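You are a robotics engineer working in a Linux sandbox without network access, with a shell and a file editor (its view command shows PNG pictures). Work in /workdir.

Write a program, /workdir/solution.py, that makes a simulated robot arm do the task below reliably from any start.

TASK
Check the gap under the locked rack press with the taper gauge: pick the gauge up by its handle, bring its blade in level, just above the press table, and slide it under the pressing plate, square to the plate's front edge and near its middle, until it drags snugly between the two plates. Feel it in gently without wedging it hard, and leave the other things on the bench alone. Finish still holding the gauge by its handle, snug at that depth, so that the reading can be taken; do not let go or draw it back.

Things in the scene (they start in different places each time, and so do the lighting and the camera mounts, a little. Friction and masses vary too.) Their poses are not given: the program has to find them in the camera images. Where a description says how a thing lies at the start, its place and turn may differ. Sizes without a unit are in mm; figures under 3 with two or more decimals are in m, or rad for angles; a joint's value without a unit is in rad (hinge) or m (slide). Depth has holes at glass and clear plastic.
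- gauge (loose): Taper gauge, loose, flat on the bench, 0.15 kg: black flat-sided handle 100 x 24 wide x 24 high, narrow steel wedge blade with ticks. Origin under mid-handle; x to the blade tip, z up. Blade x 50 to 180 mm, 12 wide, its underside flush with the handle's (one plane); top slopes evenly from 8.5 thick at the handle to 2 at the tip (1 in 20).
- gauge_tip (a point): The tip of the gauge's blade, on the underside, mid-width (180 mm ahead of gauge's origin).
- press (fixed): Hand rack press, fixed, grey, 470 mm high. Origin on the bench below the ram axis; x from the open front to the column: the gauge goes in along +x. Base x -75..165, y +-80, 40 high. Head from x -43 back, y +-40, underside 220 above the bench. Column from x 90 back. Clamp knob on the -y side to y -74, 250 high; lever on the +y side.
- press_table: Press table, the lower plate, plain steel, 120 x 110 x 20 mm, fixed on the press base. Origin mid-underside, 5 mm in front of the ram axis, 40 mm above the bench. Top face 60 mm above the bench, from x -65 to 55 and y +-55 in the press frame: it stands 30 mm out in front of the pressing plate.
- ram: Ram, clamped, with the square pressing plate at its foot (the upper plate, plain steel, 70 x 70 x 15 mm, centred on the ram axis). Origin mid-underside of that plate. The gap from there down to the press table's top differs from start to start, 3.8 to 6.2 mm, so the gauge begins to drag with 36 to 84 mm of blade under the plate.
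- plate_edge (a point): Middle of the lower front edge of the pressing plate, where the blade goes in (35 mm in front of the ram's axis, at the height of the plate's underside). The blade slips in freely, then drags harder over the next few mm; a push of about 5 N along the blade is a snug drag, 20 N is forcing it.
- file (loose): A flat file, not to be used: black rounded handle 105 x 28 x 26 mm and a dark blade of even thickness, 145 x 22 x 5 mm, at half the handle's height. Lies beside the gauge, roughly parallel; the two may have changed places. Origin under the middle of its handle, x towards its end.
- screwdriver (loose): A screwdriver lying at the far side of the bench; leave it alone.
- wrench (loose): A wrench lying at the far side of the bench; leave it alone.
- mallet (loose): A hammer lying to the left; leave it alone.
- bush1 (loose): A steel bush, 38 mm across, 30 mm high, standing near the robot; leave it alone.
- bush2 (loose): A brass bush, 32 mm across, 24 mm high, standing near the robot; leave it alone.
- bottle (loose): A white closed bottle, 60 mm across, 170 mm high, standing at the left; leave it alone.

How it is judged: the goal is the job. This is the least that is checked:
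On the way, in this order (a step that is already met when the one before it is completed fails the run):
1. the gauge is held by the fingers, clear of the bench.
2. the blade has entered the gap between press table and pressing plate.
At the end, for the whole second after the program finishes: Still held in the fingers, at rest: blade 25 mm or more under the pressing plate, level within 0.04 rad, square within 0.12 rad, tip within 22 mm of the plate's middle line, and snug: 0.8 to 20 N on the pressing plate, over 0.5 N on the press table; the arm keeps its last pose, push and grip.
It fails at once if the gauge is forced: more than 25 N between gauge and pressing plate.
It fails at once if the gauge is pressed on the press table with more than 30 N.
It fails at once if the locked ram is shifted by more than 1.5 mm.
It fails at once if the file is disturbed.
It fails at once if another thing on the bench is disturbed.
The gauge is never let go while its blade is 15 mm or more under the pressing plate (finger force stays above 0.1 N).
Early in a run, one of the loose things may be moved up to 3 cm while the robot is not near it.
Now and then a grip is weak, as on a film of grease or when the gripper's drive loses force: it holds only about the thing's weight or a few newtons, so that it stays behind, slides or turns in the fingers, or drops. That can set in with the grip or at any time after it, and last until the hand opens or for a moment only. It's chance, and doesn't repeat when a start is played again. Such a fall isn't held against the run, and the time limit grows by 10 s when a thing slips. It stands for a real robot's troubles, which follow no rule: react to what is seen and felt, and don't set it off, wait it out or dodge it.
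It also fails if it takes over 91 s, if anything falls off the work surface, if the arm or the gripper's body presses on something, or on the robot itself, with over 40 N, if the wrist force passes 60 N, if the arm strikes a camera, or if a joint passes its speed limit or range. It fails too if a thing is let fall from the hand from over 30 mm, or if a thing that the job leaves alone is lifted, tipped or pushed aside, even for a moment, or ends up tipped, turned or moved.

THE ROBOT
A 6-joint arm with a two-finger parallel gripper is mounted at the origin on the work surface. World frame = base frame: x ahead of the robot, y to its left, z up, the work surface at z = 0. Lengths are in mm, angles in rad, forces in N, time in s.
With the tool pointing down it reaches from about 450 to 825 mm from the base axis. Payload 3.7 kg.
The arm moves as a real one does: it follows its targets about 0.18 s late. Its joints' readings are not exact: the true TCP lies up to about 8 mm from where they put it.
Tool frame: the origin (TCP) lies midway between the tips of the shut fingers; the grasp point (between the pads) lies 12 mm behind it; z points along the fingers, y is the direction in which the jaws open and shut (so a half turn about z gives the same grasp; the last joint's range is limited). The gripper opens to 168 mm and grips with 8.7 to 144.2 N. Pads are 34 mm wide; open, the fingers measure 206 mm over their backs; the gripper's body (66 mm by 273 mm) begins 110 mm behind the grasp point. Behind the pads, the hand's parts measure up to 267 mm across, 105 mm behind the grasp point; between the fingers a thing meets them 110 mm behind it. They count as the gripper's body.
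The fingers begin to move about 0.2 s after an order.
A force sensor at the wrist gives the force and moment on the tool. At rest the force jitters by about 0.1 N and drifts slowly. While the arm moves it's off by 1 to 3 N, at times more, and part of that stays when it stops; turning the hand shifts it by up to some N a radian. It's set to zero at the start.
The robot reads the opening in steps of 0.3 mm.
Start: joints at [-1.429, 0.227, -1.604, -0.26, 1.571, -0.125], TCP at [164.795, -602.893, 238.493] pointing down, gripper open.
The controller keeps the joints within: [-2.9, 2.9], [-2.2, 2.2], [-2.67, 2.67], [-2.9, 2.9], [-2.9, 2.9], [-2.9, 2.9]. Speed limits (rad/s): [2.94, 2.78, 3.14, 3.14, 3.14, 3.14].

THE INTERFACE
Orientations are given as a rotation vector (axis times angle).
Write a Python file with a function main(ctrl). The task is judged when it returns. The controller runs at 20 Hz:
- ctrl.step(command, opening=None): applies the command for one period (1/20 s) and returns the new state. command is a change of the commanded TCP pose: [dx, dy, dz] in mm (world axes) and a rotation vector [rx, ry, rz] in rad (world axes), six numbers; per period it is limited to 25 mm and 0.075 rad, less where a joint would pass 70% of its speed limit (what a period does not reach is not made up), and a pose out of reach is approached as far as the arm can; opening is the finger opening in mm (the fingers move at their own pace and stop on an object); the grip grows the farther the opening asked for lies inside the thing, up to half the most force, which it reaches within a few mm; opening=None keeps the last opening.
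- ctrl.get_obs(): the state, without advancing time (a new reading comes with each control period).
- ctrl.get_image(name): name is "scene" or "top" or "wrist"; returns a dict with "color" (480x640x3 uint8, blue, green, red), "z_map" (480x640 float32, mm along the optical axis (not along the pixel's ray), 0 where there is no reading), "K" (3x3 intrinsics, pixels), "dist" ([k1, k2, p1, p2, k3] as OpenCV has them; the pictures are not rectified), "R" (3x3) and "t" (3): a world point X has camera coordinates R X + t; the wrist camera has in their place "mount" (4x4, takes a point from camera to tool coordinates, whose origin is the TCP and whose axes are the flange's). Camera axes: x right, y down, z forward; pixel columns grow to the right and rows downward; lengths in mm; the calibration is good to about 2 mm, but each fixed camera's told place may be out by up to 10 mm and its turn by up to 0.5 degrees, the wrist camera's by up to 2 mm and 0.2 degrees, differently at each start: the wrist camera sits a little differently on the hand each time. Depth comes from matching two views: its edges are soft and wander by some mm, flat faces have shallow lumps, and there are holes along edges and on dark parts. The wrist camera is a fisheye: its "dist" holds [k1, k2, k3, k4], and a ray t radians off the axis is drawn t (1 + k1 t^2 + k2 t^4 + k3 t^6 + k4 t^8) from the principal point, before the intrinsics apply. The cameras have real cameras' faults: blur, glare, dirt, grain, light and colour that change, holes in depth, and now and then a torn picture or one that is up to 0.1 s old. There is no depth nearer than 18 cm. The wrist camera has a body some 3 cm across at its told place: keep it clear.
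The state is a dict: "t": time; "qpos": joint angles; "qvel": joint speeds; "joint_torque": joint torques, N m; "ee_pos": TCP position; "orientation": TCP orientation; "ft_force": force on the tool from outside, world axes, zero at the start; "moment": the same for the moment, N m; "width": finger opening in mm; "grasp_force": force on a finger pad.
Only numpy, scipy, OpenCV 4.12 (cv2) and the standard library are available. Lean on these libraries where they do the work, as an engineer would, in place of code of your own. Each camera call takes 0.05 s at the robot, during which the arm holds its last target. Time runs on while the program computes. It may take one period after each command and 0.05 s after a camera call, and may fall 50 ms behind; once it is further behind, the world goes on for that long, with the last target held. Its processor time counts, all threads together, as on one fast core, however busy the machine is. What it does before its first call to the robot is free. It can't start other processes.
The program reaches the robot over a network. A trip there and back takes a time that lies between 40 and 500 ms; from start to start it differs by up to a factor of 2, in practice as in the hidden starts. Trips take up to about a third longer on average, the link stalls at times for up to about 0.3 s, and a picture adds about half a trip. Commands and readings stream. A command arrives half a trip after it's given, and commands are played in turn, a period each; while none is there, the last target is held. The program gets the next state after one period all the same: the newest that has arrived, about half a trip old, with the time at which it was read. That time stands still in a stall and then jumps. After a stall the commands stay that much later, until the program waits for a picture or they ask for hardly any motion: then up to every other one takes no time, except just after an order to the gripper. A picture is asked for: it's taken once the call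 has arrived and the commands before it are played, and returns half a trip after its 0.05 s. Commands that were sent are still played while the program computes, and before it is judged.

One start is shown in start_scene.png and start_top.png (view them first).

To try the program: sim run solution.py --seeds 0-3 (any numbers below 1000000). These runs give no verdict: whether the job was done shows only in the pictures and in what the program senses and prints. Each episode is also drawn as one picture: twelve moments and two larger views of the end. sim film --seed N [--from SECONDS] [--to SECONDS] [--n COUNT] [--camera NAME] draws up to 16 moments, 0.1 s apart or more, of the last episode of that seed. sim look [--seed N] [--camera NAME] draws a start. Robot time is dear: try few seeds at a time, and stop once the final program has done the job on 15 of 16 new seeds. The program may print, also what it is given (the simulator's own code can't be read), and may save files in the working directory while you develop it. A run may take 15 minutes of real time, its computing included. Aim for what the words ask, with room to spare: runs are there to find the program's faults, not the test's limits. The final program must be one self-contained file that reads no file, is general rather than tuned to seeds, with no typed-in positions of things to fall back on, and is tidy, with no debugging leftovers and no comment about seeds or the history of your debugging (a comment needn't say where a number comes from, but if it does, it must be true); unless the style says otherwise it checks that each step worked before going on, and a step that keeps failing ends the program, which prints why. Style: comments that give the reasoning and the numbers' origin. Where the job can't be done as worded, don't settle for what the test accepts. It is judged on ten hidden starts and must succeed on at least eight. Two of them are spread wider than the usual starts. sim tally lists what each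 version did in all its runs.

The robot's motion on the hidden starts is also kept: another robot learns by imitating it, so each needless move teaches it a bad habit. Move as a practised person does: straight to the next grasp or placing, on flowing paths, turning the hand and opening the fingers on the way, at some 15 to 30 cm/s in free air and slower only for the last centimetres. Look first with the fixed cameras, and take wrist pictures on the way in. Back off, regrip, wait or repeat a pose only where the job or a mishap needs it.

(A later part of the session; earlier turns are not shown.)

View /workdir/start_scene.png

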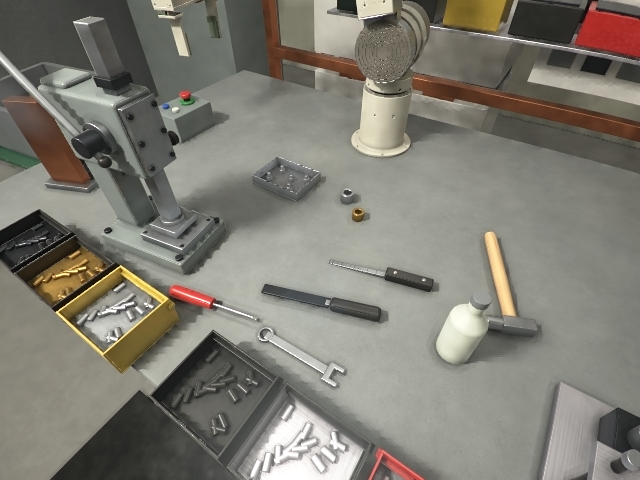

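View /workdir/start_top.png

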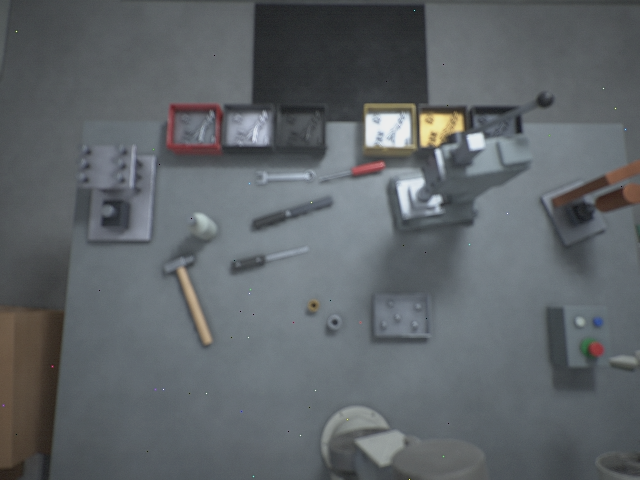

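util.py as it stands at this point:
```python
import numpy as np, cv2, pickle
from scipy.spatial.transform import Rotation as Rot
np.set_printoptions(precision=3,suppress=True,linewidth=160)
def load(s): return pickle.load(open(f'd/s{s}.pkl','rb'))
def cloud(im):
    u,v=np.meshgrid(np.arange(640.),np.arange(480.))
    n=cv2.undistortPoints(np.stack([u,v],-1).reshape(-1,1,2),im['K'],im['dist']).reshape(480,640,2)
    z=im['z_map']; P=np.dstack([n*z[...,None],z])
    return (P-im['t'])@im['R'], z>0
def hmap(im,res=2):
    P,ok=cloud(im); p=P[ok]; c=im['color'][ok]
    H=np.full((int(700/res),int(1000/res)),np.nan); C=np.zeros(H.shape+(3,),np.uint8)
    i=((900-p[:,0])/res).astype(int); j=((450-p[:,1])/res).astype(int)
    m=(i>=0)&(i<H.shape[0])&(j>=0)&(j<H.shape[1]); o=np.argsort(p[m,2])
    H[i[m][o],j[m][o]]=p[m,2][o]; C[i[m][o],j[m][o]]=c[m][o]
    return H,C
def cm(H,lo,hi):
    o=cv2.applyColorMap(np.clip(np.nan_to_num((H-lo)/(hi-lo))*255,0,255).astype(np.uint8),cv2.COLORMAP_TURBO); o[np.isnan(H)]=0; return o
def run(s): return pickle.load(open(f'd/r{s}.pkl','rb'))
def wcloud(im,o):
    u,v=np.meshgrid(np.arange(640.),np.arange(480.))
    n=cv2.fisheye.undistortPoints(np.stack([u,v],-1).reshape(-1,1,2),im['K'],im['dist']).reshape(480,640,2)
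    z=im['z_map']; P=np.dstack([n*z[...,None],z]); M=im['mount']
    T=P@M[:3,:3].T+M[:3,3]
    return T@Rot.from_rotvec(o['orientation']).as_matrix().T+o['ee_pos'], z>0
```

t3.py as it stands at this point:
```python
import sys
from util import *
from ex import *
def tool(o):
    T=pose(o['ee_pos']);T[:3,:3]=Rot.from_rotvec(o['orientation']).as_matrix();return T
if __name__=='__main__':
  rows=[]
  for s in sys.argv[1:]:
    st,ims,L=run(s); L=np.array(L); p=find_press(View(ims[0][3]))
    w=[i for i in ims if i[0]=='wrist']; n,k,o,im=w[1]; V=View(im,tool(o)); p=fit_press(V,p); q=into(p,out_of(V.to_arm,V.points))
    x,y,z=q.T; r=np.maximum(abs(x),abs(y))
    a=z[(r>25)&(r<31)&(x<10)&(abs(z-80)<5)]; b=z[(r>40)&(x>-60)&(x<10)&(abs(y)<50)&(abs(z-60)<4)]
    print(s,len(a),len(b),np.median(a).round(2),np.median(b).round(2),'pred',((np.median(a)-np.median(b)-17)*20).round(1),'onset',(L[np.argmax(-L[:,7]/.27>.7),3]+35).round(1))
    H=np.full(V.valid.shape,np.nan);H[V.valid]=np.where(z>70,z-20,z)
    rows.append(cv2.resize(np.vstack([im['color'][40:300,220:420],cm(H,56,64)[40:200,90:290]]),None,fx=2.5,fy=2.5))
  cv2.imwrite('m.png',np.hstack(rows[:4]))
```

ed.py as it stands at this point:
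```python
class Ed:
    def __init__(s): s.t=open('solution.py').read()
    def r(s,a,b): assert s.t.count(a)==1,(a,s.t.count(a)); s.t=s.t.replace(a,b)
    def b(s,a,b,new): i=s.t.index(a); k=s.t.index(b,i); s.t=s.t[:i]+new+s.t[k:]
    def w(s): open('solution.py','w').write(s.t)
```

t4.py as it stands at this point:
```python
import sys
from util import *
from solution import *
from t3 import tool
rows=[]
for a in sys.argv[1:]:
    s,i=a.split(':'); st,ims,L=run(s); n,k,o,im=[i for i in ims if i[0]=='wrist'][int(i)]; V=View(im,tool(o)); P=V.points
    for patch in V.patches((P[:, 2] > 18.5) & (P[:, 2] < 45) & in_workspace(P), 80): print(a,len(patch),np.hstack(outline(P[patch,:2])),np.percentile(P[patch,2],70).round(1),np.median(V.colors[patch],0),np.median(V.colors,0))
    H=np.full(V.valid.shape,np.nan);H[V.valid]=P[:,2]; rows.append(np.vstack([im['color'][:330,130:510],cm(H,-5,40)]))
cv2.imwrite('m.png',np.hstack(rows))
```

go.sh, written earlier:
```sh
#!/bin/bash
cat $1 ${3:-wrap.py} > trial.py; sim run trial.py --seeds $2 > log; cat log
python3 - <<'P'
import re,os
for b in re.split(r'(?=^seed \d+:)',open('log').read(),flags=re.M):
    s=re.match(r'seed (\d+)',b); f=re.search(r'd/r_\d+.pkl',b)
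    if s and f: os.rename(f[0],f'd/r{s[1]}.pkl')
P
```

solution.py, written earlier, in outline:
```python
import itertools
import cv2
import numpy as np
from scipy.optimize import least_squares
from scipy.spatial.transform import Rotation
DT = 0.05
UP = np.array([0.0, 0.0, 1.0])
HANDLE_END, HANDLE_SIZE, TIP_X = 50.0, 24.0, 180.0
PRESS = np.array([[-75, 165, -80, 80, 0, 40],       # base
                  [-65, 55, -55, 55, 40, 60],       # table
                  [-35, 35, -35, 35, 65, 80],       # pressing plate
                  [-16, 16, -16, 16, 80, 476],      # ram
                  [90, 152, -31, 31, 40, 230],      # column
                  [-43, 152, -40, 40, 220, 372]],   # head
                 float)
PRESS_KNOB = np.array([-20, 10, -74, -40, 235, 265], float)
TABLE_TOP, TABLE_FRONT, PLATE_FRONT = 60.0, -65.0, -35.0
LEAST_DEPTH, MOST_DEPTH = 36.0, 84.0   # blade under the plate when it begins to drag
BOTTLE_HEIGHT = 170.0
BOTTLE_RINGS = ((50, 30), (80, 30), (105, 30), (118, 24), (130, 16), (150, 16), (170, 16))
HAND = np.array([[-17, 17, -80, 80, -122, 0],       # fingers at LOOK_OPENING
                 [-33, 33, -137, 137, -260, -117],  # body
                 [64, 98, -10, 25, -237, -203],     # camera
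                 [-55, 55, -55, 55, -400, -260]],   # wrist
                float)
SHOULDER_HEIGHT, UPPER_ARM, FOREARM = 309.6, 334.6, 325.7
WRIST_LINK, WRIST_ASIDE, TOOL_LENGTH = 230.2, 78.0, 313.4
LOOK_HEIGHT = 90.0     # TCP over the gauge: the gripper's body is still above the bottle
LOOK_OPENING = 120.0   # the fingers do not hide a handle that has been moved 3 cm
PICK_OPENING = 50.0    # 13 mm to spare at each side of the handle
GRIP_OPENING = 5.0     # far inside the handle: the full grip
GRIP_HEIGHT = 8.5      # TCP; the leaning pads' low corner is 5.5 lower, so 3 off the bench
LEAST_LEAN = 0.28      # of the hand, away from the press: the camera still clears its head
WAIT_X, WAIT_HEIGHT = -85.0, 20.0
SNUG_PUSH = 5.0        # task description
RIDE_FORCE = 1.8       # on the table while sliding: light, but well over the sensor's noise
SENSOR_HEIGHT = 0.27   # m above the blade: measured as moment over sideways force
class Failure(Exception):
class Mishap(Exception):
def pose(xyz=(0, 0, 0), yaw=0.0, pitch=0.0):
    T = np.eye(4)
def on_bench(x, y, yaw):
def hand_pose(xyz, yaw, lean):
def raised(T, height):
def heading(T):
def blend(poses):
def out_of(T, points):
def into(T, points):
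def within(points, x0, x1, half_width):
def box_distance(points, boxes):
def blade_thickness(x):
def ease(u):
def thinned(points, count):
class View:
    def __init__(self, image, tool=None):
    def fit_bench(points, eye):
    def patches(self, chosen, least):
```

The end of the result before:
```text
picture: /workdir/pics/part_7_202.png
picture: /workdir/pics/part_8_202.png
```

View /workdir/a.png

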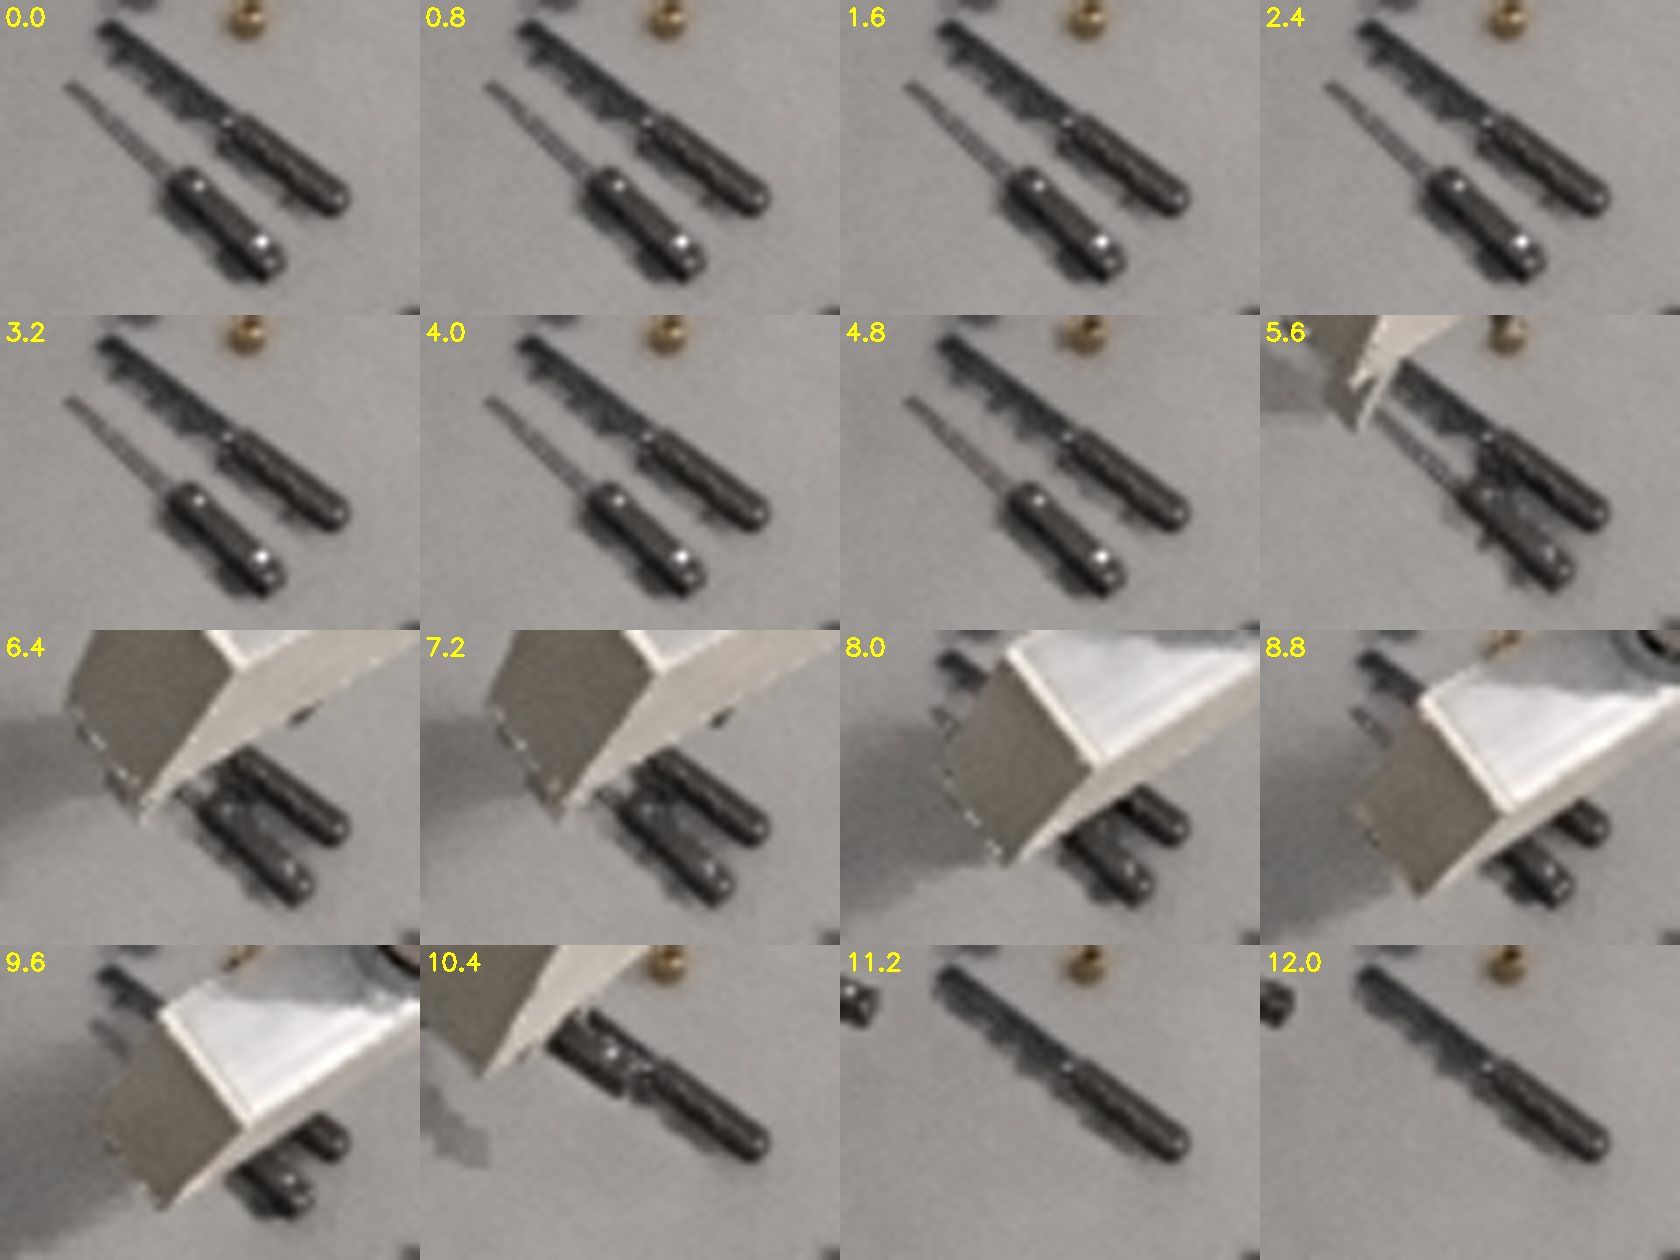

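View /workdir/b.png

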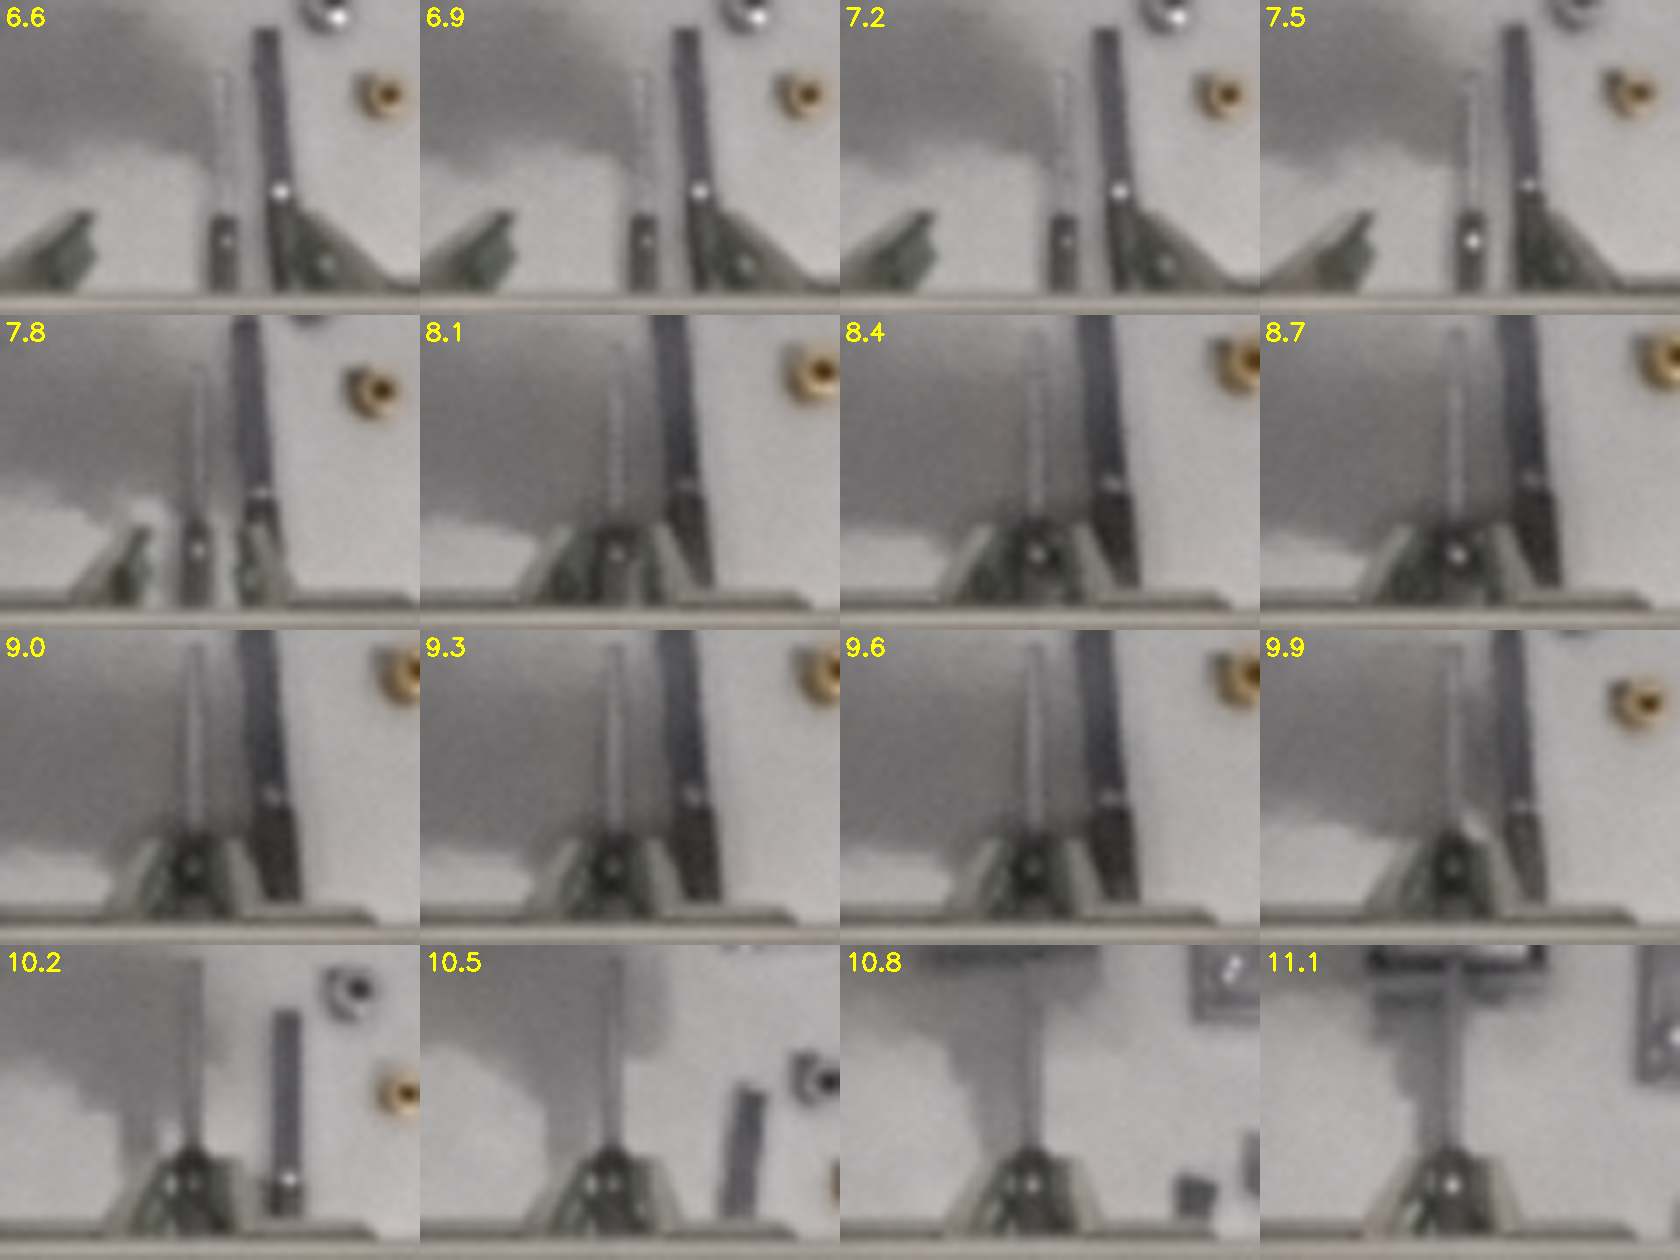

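```bash
cd /workdir; python3 - <<'E'
from util import *
from solution import *
from t3 import tool
for s in (1,2,3,4,5,6,7,8,9,11,12,13,22,23,24,25,105,107):
    st,ims,L=run(s); w=[i for i in ims if i[0]=='wrist']; V=View(w[0][3],tool(w[0][2])); g=find_gauge(V)
    A=View(w[-2][3],tool(w[-2][2])); q=into(A.tool@np.linalg.inv(hand_pose((32,0,9),0,.333)),out_of(A.to_arm,A.points)); bias=out_of(centre_line(q),np.array([32,0,0]))[1]
    k=next(i for i,x in enumerate(st) if x[2]['grasp_force']>0); tr=into(g,np.array([x[2]['ee_pos'] for x in st[w[0][1]:k]])); y=tr[np.argmax(tr[:,2]<30),1]
    q=into(g,out_of(V.to_arm,V.points)); b=q[within(q,15,35,80)&(abs(q[:,2])<4),1]
    print(s,'camera bias %.1f tracking at handle top %.1f total %.1f'%(bias,y,y+bias),'bench seen',np.percentile(b,[1,99]).round(),'opening',pick_opening(V,g))
E
```

```text
1 camera bias 4.0 tracking at handle top -0.3 total 3.7 bench seen [-71.  75.] opening 50.0
2 camera bias 2.0 tracking at handle top -0.3 total 1.7 bench seen [-55.  79.] opening 50.0
3 camera bias 3.0 tracking at handle top -0.8 total 2.2 bench seen [-63.  70.] opening 50.0
4 camera bias 2.3 tracking at handle top -0.3 total 2.0 bench seen [-66.  54.] opening 50.0
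5 camera bias 1.5 tracking at handle top -0.4 total 1.2 bench seen [-48.  79.] opening 50.0
6 camera bias 1.8 tracking at handle top -0.0 total 1.8 bench seen [-72.  73.] opening 50.0
7 camera bias 2.9 tracking at handle top -0.7 total 2.3 bench seen [-37.  80.] opening 50.0
8 camera bias 3.4 tracking at handle top -0.2 total 3.2 bench seen [-58.  79.] opening 50.0
9 camera bias 2.3 tracking at handle top -0.3 total 2.0 bench seen [-66.  76.] opening 50.0
11 camera bias 0.9 tracking at handle top -0.6 total 0.3 bench seen [-55.  79.] opening 50.0
12 camera bias 2.8 tracking at handle top -0.9 total 1.9 bench seen [-42.  79.] opening 50.0
13 camera bias 1.1 tracking at handle top -0.4 total 0.7 bench seen [-78.  79.] opening 50.0
22 camera bias 2.0 tracking at handle top 0.4 total 2.3 bench seen [-74.  74.] opening 50.0
23 camera bias 1.9 tracking at handle top 0.7 total 2.6 bench seen [-78.  79.] opening 50.0
24 camera bias 4.3 tracking at handle top -0.3 total 3.9 bench seen [-79.  79.] opening 50.0
25 camera bias 3.4 tracking at handle top -0.6 total 2.8 bench seen [-70.  70.] opening 50.0
105 camera bias 0.4 tracking at handle top -0.2 total 0.2 bench seen [-63.  77.] opening 50.0
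107 camera bias 2.3 tracking at handle top 0.3 total 2.6 bench seen [-75.  78.] opening 50.0
```

```bash
cd /workdir; python3 - <<'E'
from ed import Ed
e=Ed()
e.r("""            camera = tool @ image["mount"]
""","""            # Measured on the held handle: by the told mount it appears 2.3 +- 1.1 mm
            # to one side of the fingers' middle.
            camera = tool @ pose((0, 2.3, 0)) @ image["mount"]
""")
e.b("def pick_opening","def carry_path",'''def pick_opening(view, gauge):
    """The usual opening, or one that sets a 19 mm finger midway between handle and neighbour.

    A finger may hide a neighbour from the camera, so only bench that is seen counts as
    bare; where little is seen, 41 mm from the middle is taken, or 5 mm of play a side.
    """
    q = into(gauge, out_of(view.to_arm, view.points))
    bare = q[within(q, 15, 40, 80) & (abs(q[:, 2]) < 4), 1]
    right, left = np.percentile(bare, [1, 99]) if len(bare) else (0, 0)
    free = max(min(-right, left), 41)
    beside = within(q, 5, 70, 60) & (abs(q[:, 1]) > 20) & (q[:, 2] > 4) & (q[:, 2] < 45)
    if beside.sum() >= 20:
        free = min(free, np.percentile(abs(q[beside, 1]), 5))
    return float(np.clip(free - 19 + HANDLE_SIZE / 2, HANDLE_SIZE + 8, PICK_OPENING))


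''')
e.r("140, brake=160,","140, brake=130,")
e.w()
E
python3 - <<'E'
from util import *
from solution import *
from t3 import tool
for s in (3,4,5,6,7,8,9,11,12,13,22,23,24,25,105,107):
    st,ims,L=run(s); w=[i for i in ims if i[0]=='wrist']; V=View(w[0][3],tool(w[0][2])); g=find_gauge(V)
    k=next(i for i,x in enumerate(st) if x[2]['width']<51); z=[into(g,st[i][2]['ee_pos'])[2].round() for i in (k,k+2)]
    A,B=[View(im,tool(o)) for n,k,o,im in w[-2:]]; G=hand_pose((32,0,9),0,.333); a=measure_slip(A,G); b=measure_slip(B,np.linalg.inv(a)@G,137-L[-1][3])
    print(s,'opening %.0f'%pick_opening(V,g),'TCP z when narrowed',*z,'slip %.1f %.3f end %.1f %.3f'%(a[0,3],a[2,0],b[0,3],b[2,0]))
E
sim run solution.py --seeds 202; sim tally | tail -1
```

```text
3 opening 41 TCP z when narrowed 56.0 42.0 slip 0.9 0.001 end 0.0 0.002
4 opening 46 TCP z when narrowed 52.0 42.0 slip 0.8 0.001 end 0.0 -0.003
5 opening 42 TCP z when narrowed 46.0 35.0 slip 0.7 -0.000 end 0.0 0.001
6 opening 48 TCP z when narrowed 55.0 40.0 slip 0.8 0.001 end 0.0 -0.000
7 opening 34 TCP z when narrowed 50.0 40.0 slip 0.0 -0.001 end 0.0 -0.004
8 opening 50 TCP z when narrowed 48.0 39.0 slip 0.0 -0.000 end 0.0 0.003
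9 opening 32 TCP z when narrowed 50.0 40.0 slip 0.0 0.001 end 0.0 -0.002
11 opening 48 TCP z when narrowed 58.0 45.0 slip 0.0 -0.001 end 0.0 -0.001
12 opening 35 TCP z when narrowed 42.0 31.0 slip 0.0 0.000 end 0.0 -0.001
13 opening 50 TCP z when narrowed 73.0 55.0 slip 0.0 0.001 end 0.0 -0.001
22 opening 50 TCP z when narrowed 58.0 47.0 slip 0.7 0.002 end 0.0 -0.001
23 opening 50 TCP z when narrowed 47.0 40.0 slip -0.9 -0.001 end -0.1 -0.002
24 opening 50 TCP z when narrowed 72.0 57.0 slip -2.8 0.001 end 0.0 0.002
25 opening 50 TCP z when narrowed 67.0 64.0 slip -0.8 -0.002 end 0.0 0.004
105 opening 50 TCP z when narrowed 96.0 94.0 slip 0.0 0.000 end -0.2 0.041
107 opening 45 TCP z when narrowed 67.0 55.0 slip 0.0 0.002 end 0.0 0.001
seed 202: ran (27.97 s, 0.42 s of it while the program computed)
  peaks (forces smoothed over 0.04 s; joint_speed as a share of its limit): {'wrist_N': 7.9, 'joint_speed': 0.32}
  printed:
    Snug with 49 mm of blade under the plate and a push of 6.8 N.
seed 202 drawn, picture: /workdir/pics/film_74_202.png
1 run
version 20, solution.py as it stands: 1 runs, on seeds 202; peak wrist force 8 N, highest fall 0 mm, largest shift of a thing to be left alone 0 mm
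```

```bash
cd /workdir; python3 - <<'E'
from util import *
from solution import *
from t3 import tool
w=[i for i in run(9)[1] if i[0]=='wrist'][0]; V=View(w[3],tool(w[2])); g=find_gauge(V); q=into(g,out_of(V.to_arm,V.points))
b=q[within(q,5,70,60)&(abs(q[:,1])>20)&(q[:,2]>4)&(q[:,2]<45)]; print(len(b)); print(np.percentile(b,[5,50,95],axis=0))
E
```

```text
118
[[ 8.273 29.285  4.646]
 [45.272 57.52   6.874]
 [68.526 59.674 14.144]]
```

```bash
cd /workdir; md5sum solution.py; sim run solution.py --seeds 300-307 | grep -v drawn; sim tally | tail -1
```

```text
448f3aebdcf3fa64bea3d306e3ed1f11  solution.py
seed 300: ran (29.66 s, 0.5 s of it while the program computed)
  peaks (forces smoothed over 0.04 s; joint_speed as a share of its limit): {'wrist_N': 6.72, 'joint_speed': 0.34}
  printed:
    Snug with 72 mm of blade under the plate and a push of 4.9 N.
seed 301: ran (30.0 s, 0.44 s of it while the program computed)
  peaks (forces smoothed over 0.04 s; joint_speed as a share of its limit): {'wrist_N': 9.49, 'joint_speed': 0.36}
  printed:
    Snug with 78 mm of blade under the plate and a push of 3.8 N.
seed 302: ran (23.97 s, 0.42 s of it while the program computed)
  peaks (forces smoothed over 0.04 s; joint_speed as a share of its limit): {'wrist_N': 8.83, 'joint_speed': 0.28}
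  printed:
    Snug with 42 mm of blade under the plate and a push of 5.7 N.
seed 303: ran (26.46 s, 0.43 s of it while the program computed)
  peaks (forces smoothed over 0.04 s; joint_speed as a share of its limit): {'wrist_N': 6.27, 'joint_speed': 0.34}
  printed:
    Snug with 72 mm of blade under the plate and a push of 5.4 N.
seed 304: ran (25.32 s, 0.35 s of it while the program computed)
  peaks (forces smoothed over 0.04 s; joint_speed as a share of its limit): {'wrist_N': 8.23, 'joint_speed': 0.29}
  printed:
    Snug with 45 mm of blade under the plate and a push of 5.9 N.
seed 305: ran (23.84 s, 0.33 s of it while the program computed)
  peaks (forces smoothed over 0.04 s; joint_speed as a share of its limit): {'wrist_N': 7.17, 'joint_speed': 0.31}
  printed:
    Snug with 37 mm of blade under the plate and a push of 6.2 N.
seed 306: ran (28.7 s, 0.39 s of it while the program computed)
  peaks (forces smoothed over 0.04 s; joint_speed as a share of its limit): {'wrist_N': 8.43, 'joint_speed': 0.34}
  printed:
    Snug with 80 mm of blade under the plate and a push of 5.6 N.
seed 307: ran (24.52 s, 0.42 s of it while the program computed)
  peaks (forces smoothed over 0.04 s; joint_speed as a share of its limit): {'wrist_N': 8.93, 'joint_speed': 0.31}
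  printed:
    Snug with 45 mm of blade under the plate and a push of 6.2 N.
8 run
version 20, solution.py as it stands: 9 runs, on seeds 202,300-307; peak wrist force 10 N, highest fall 3 mm, largest shift of a thing to be left alone 2 mm
```

```bash
cd /workdir; python3 - <<'E'
import cv2,glob,numpy as np
T=[]
for s in range(300,308):
    I=cv2.imread(glob.glob(f'pics/film_*_{s}.png')[0]); g=np.log(8.+cv2.cvtColor(I,6)); n=lambda a:np.clip(150+110*(a-cv2.medianBlur((a*40).astype(np.uint8),21)/40),0,255).astype(np.uint8)
    a=n(g[:225,:300]); b=n(g[450:675,900:1200])
    o=cv2.resize(np.dstack([b,b,a])[80:200,85:285],(640,384),interpolation=2); cv2.putText(o,str(s),(5,375),0,.7,(0,255,255),2); T.append(o)
T.append(T[0]*0); cv2.imwrite('m.png',np.vstack([np.hstack(T[i:i+3]) for i in range(0,9,3)]))
E
```

View /workdir/m.png

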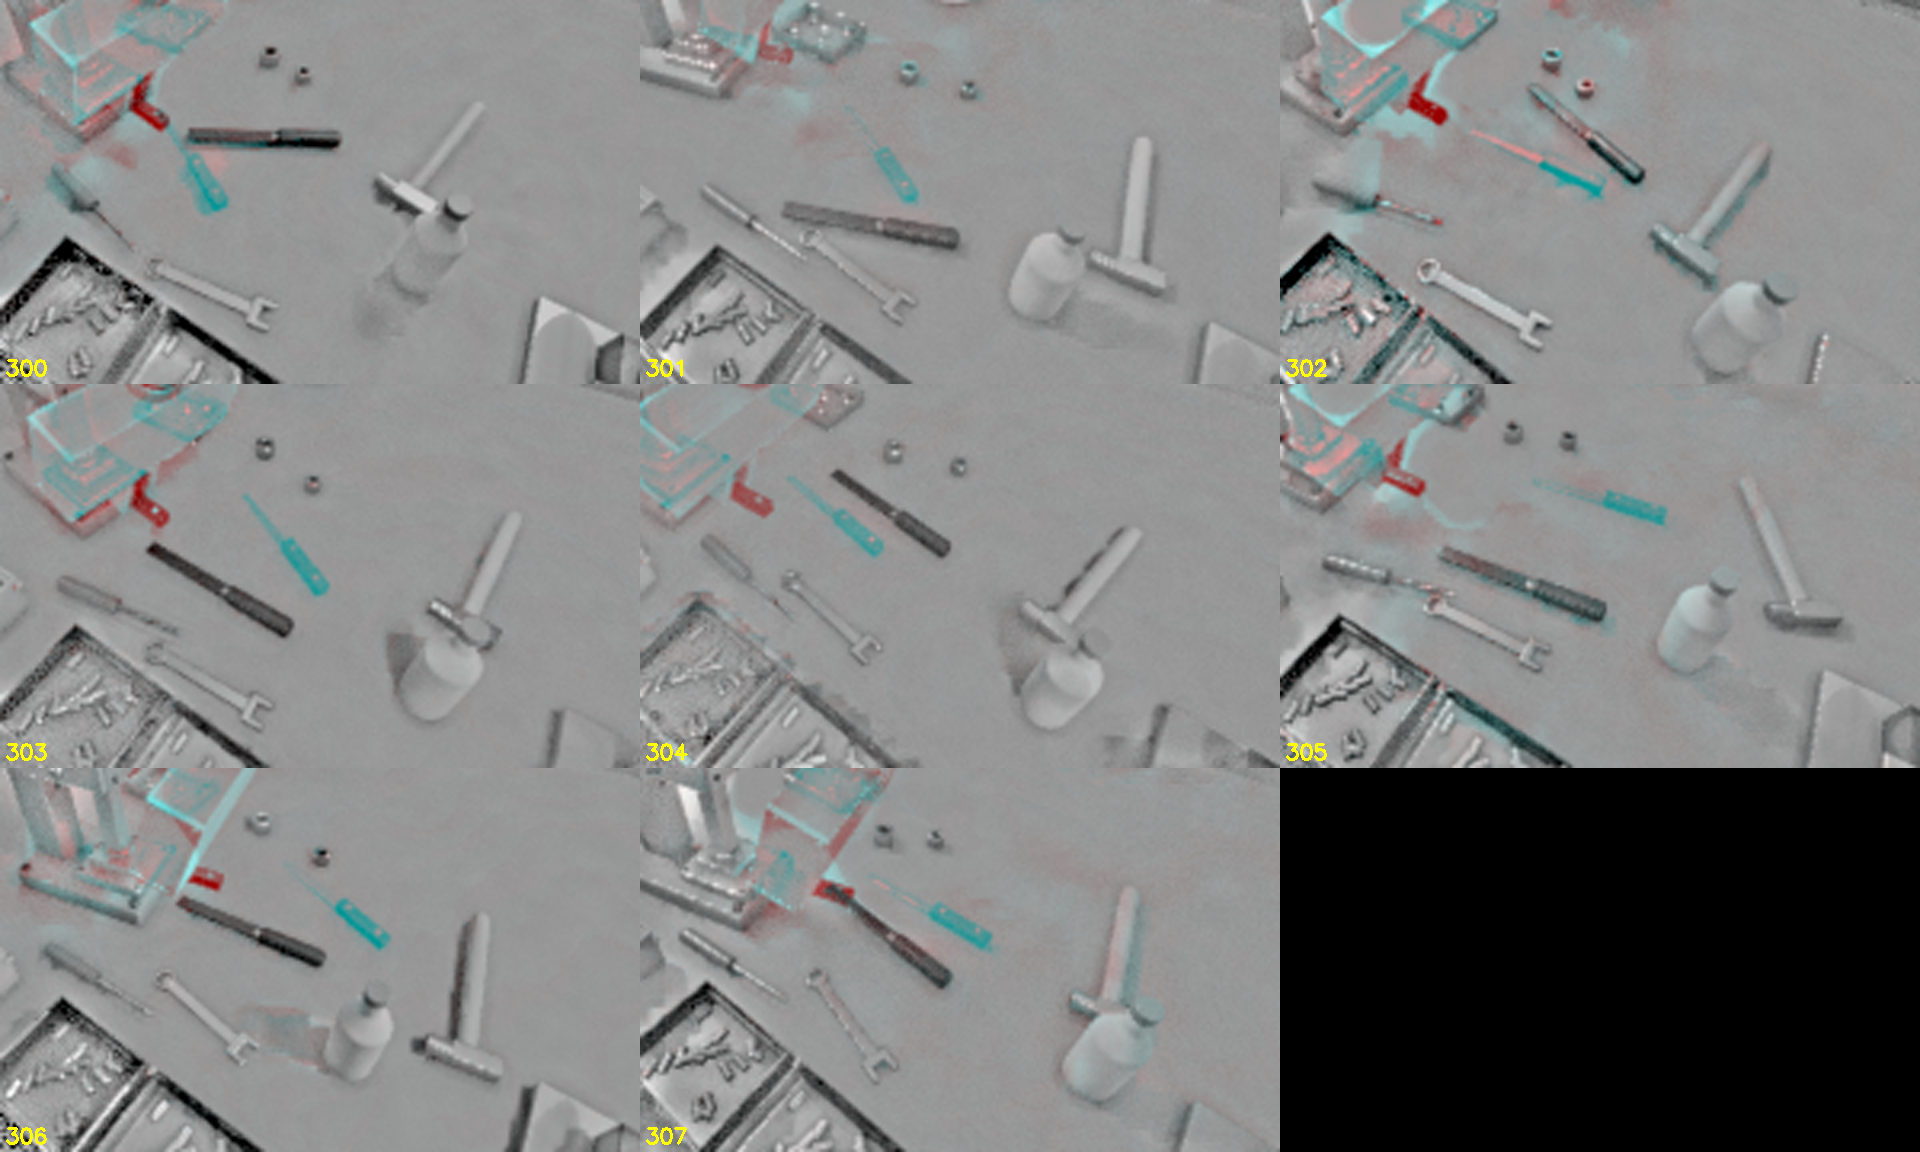

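```bash
cd /workdir; sim film --seed 300 --from 6.6 --to 11.1 --n 16 --camera wrist; cp pics/$(ls -t pics | head -1) b.png; python3 - <<'E'
import cv2,numpy as np
I=cv2.imread('b.png'); T=[]
for k in range(16):
    t=cv2.resize(I[k//4*225:,k%4*300:][85:130,120:180],None,fx=7,fy=7,interpolation=2); cv2.putText(t,'%.1f'%(6.6+.3*k),(5,25),0,.8,(0,255,255),2); T.append(t)
cv2.imwrite('b.png',np.vstack([np.hstack(T[i:i+4]) for i in range(0,16,4)]))
E
./go.sh solution.py 300; sim tally | tail -1; python3 t4.py 300:0 >/dev/null; python3 - <<'E'
from util import *
from solution import *
from t3 import tool
I=cv2.imread('m.png'); cv2.imwrite('m.png',cv2.resize(np.hstack([I[160:330,100:300],I[490:,100:300]]),None,fx=4,fy=4))
st,ims,L=run(300); w=[i for i in ims if i[0]=='wrist'][0]; V=View(w[3],tool(w[2])); g=find_gauge(V); q=into(g,out_of(V.to_arm,V.points))
b=q[within(q,0,110,60)&(abs(q[:,1])>16)&(q[:,2]>8)&(q[:,2]<45)]
for x in range(10,110,10): m=(b[:,0]>x)&(b[:,0]<x+10); print(x,m.sum(),abs(b[m,1]).min(initial=99).round(1))
print(pick_opening(V,g)); k=next(i for i,x in enumerate(st) if x[2]['grasp_force']>0)
for c,op,o in st[k-22:k+26:2]: print(round(o['t'],2),into(g,o['ee_pos']).round(1),round(o['width']),(o['moment']@g[:3,:3]).round(2),o['ft_force'].round(1))
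E
```

View /workdir/b.png

View /workdir/m.png

```text
picture: /workdir/pics/part_9_300.png
seed 300: ran (37.46 s, 0.47 s of it while the program computed)
  peaks (forces smoothed over 0.04 s; joint_speed as a share of its limit): {'wrist_N': 6.97, 'joint_speed': 0.35}
  printed:
      sight_gauge 6.0-7.2 (array([ -1.6, -27.8,  -6. ]), array([629., 180.]), -2.08, 'delay', 0.65)
      plan_grasp 7.2-7.2 (array([-248., -158.,    4.]), 164)
    Mishap: poor grip: 23.9 mm, 11.7 N
      slip (array([ -2.4,   0. , -19.5]), -0.0062)
      let_go 10.0-12.5 
      sight_gauge 12.5-13.7 (array([20.5, -5.8, -5.2]), array([624., 182.]), -2.08, 'delay', 0.65)
      plan_grasp 13.7-13.7 (array([-249., -152.,    4.]), 164)
      slip (array([-1.6,  0. , -0.1]), -0.0)
      land 18.3-20.8 [-51.23  -0.27]
      slide 20.8-33.9 exp 72.2 depth 72.3 feel [4.8 3.2 4.1]
      slip (array([-0.1,  0. ,  0.2]), 0.0041)
    Snug with 72 mm of blade under the plate and a push of 4.3 N.
    END t=34.6
    d/r_12437.pkl
seed 300 drawn, picture: /workdir/pics/film_83_300.png
1 run
version 21, trial.py: 1 runs, on seeds 300; peak wrist force 7 N, highest fall 4 mm, largest shift of a thing to be left alone 5 mm
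10 0 99.0
20 0 99.0
30 0 99.0
40 0 99.0
50 18 53.3
60 105 37.3
70 191 19.6
80 211 16.6
90 117 16.8
100 24 16.1
32.77330350596374
8.37 [32.3  0.  66.1] 46 [-0.03  0.89 -0.01] [-0.2  0.5  0.1]
8.45 [32.9 -0.6 55.3] 36 [-0.    0.89 -0.01] [-0.6 -0.6  0.3]
8.56 [33.  -0.6 44. ] 33 [0.01 0.89 0.01] [-0.8  0.2 -0.4]
8.66 [32.7 -0.3 35.7] 33 [0.01 0.88 0.01] [ 0.6 -0.3  0.3]
8.76 [32.6 -0.  28.5] 33 [0.03 0.88 0.01] [ 0.2 -0.6  0.7]
8.82 [32.5  0.1 24.8] 33 [0.01 0.88 0.01] [0.1 0.3 0.2]
8.97 [32.5  0.2 17. ] 33 [-0.    0.88  0.  ] [-0.5 -0.  -0.6]
9.05 [32.5  0.2 13.9] 33 [0.01 0.88 0.  ] [-0.2 -0.3  0.1]
9.11 [32.5  0.3 12.3] 33 [0.02 0.89 0.01] [-0.  -0.3  0.5]
9.25 [32.4  0.3 10.2] 33 [0.02 0.88 0.01] [ 0.  -0.4  0.5]
9.33 [32.4  0.4  9.9] 33 [0.02 0.87 0.  ] [ 0.1 -0.2  0.6]
9.46 [32.3  0.5  9.9] 25 [0.15 0.87 0.05] [ 0.8 -1.   0.9]
9.56 [32.2  0.5  9.9] 24 [-0.29  0.49 -0.11] [-1.2 -0.3  3.7]
9.63 [32.2  0.5  9.9] 24 [-0.46  0.27 -0.17] [-1.8 -0.2  5.5]
9.77 [32.2  0.5  9.7] 24 [0.29 0.87 0.1 ] [ 1.  -0.5  1. ]
9.86 [32.3  0.5  9.5] 24 [0.3  0.86 0.09] [ 0.8 -0.7  1. ]
9.94 [32.3  0.4  9.5] 24 [0.28 0.9  0.09] [ 0.6 -0.5  1. ]
10.05 [32.4  0.4  9.4] 24 [0.29 0.9  0.09] [ 0.8 -0.6  0.9]
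10.11 [32.4  0.4  9.4] 24 [0.3  0.82 0.09] [ 0.8 -1.   0.8]
10.26 [33.7 -1.3 10.7] 24 [0.05 0.98 0.01] [ 0.1 -0.7 -2.6]
10.35 [33.7 -1.3 16.5] 24 [-0.1   0.89 -0.03] [-1.3 -0.6 -1.2]
11.15 [32.4 -0.1 29.2] 5 [0.   0.75 0.01] [-0.4 -0.1  1.6]
11.24 [32.4 -0.1 29.2] 5 [0.01 0.75 0.01] [-0.2 -0.   1.7]
11.35 [32.4 -0.1 29.2] 5 [-0.01  0.75  0.01] [-0.3 -0.3  1.8]
```

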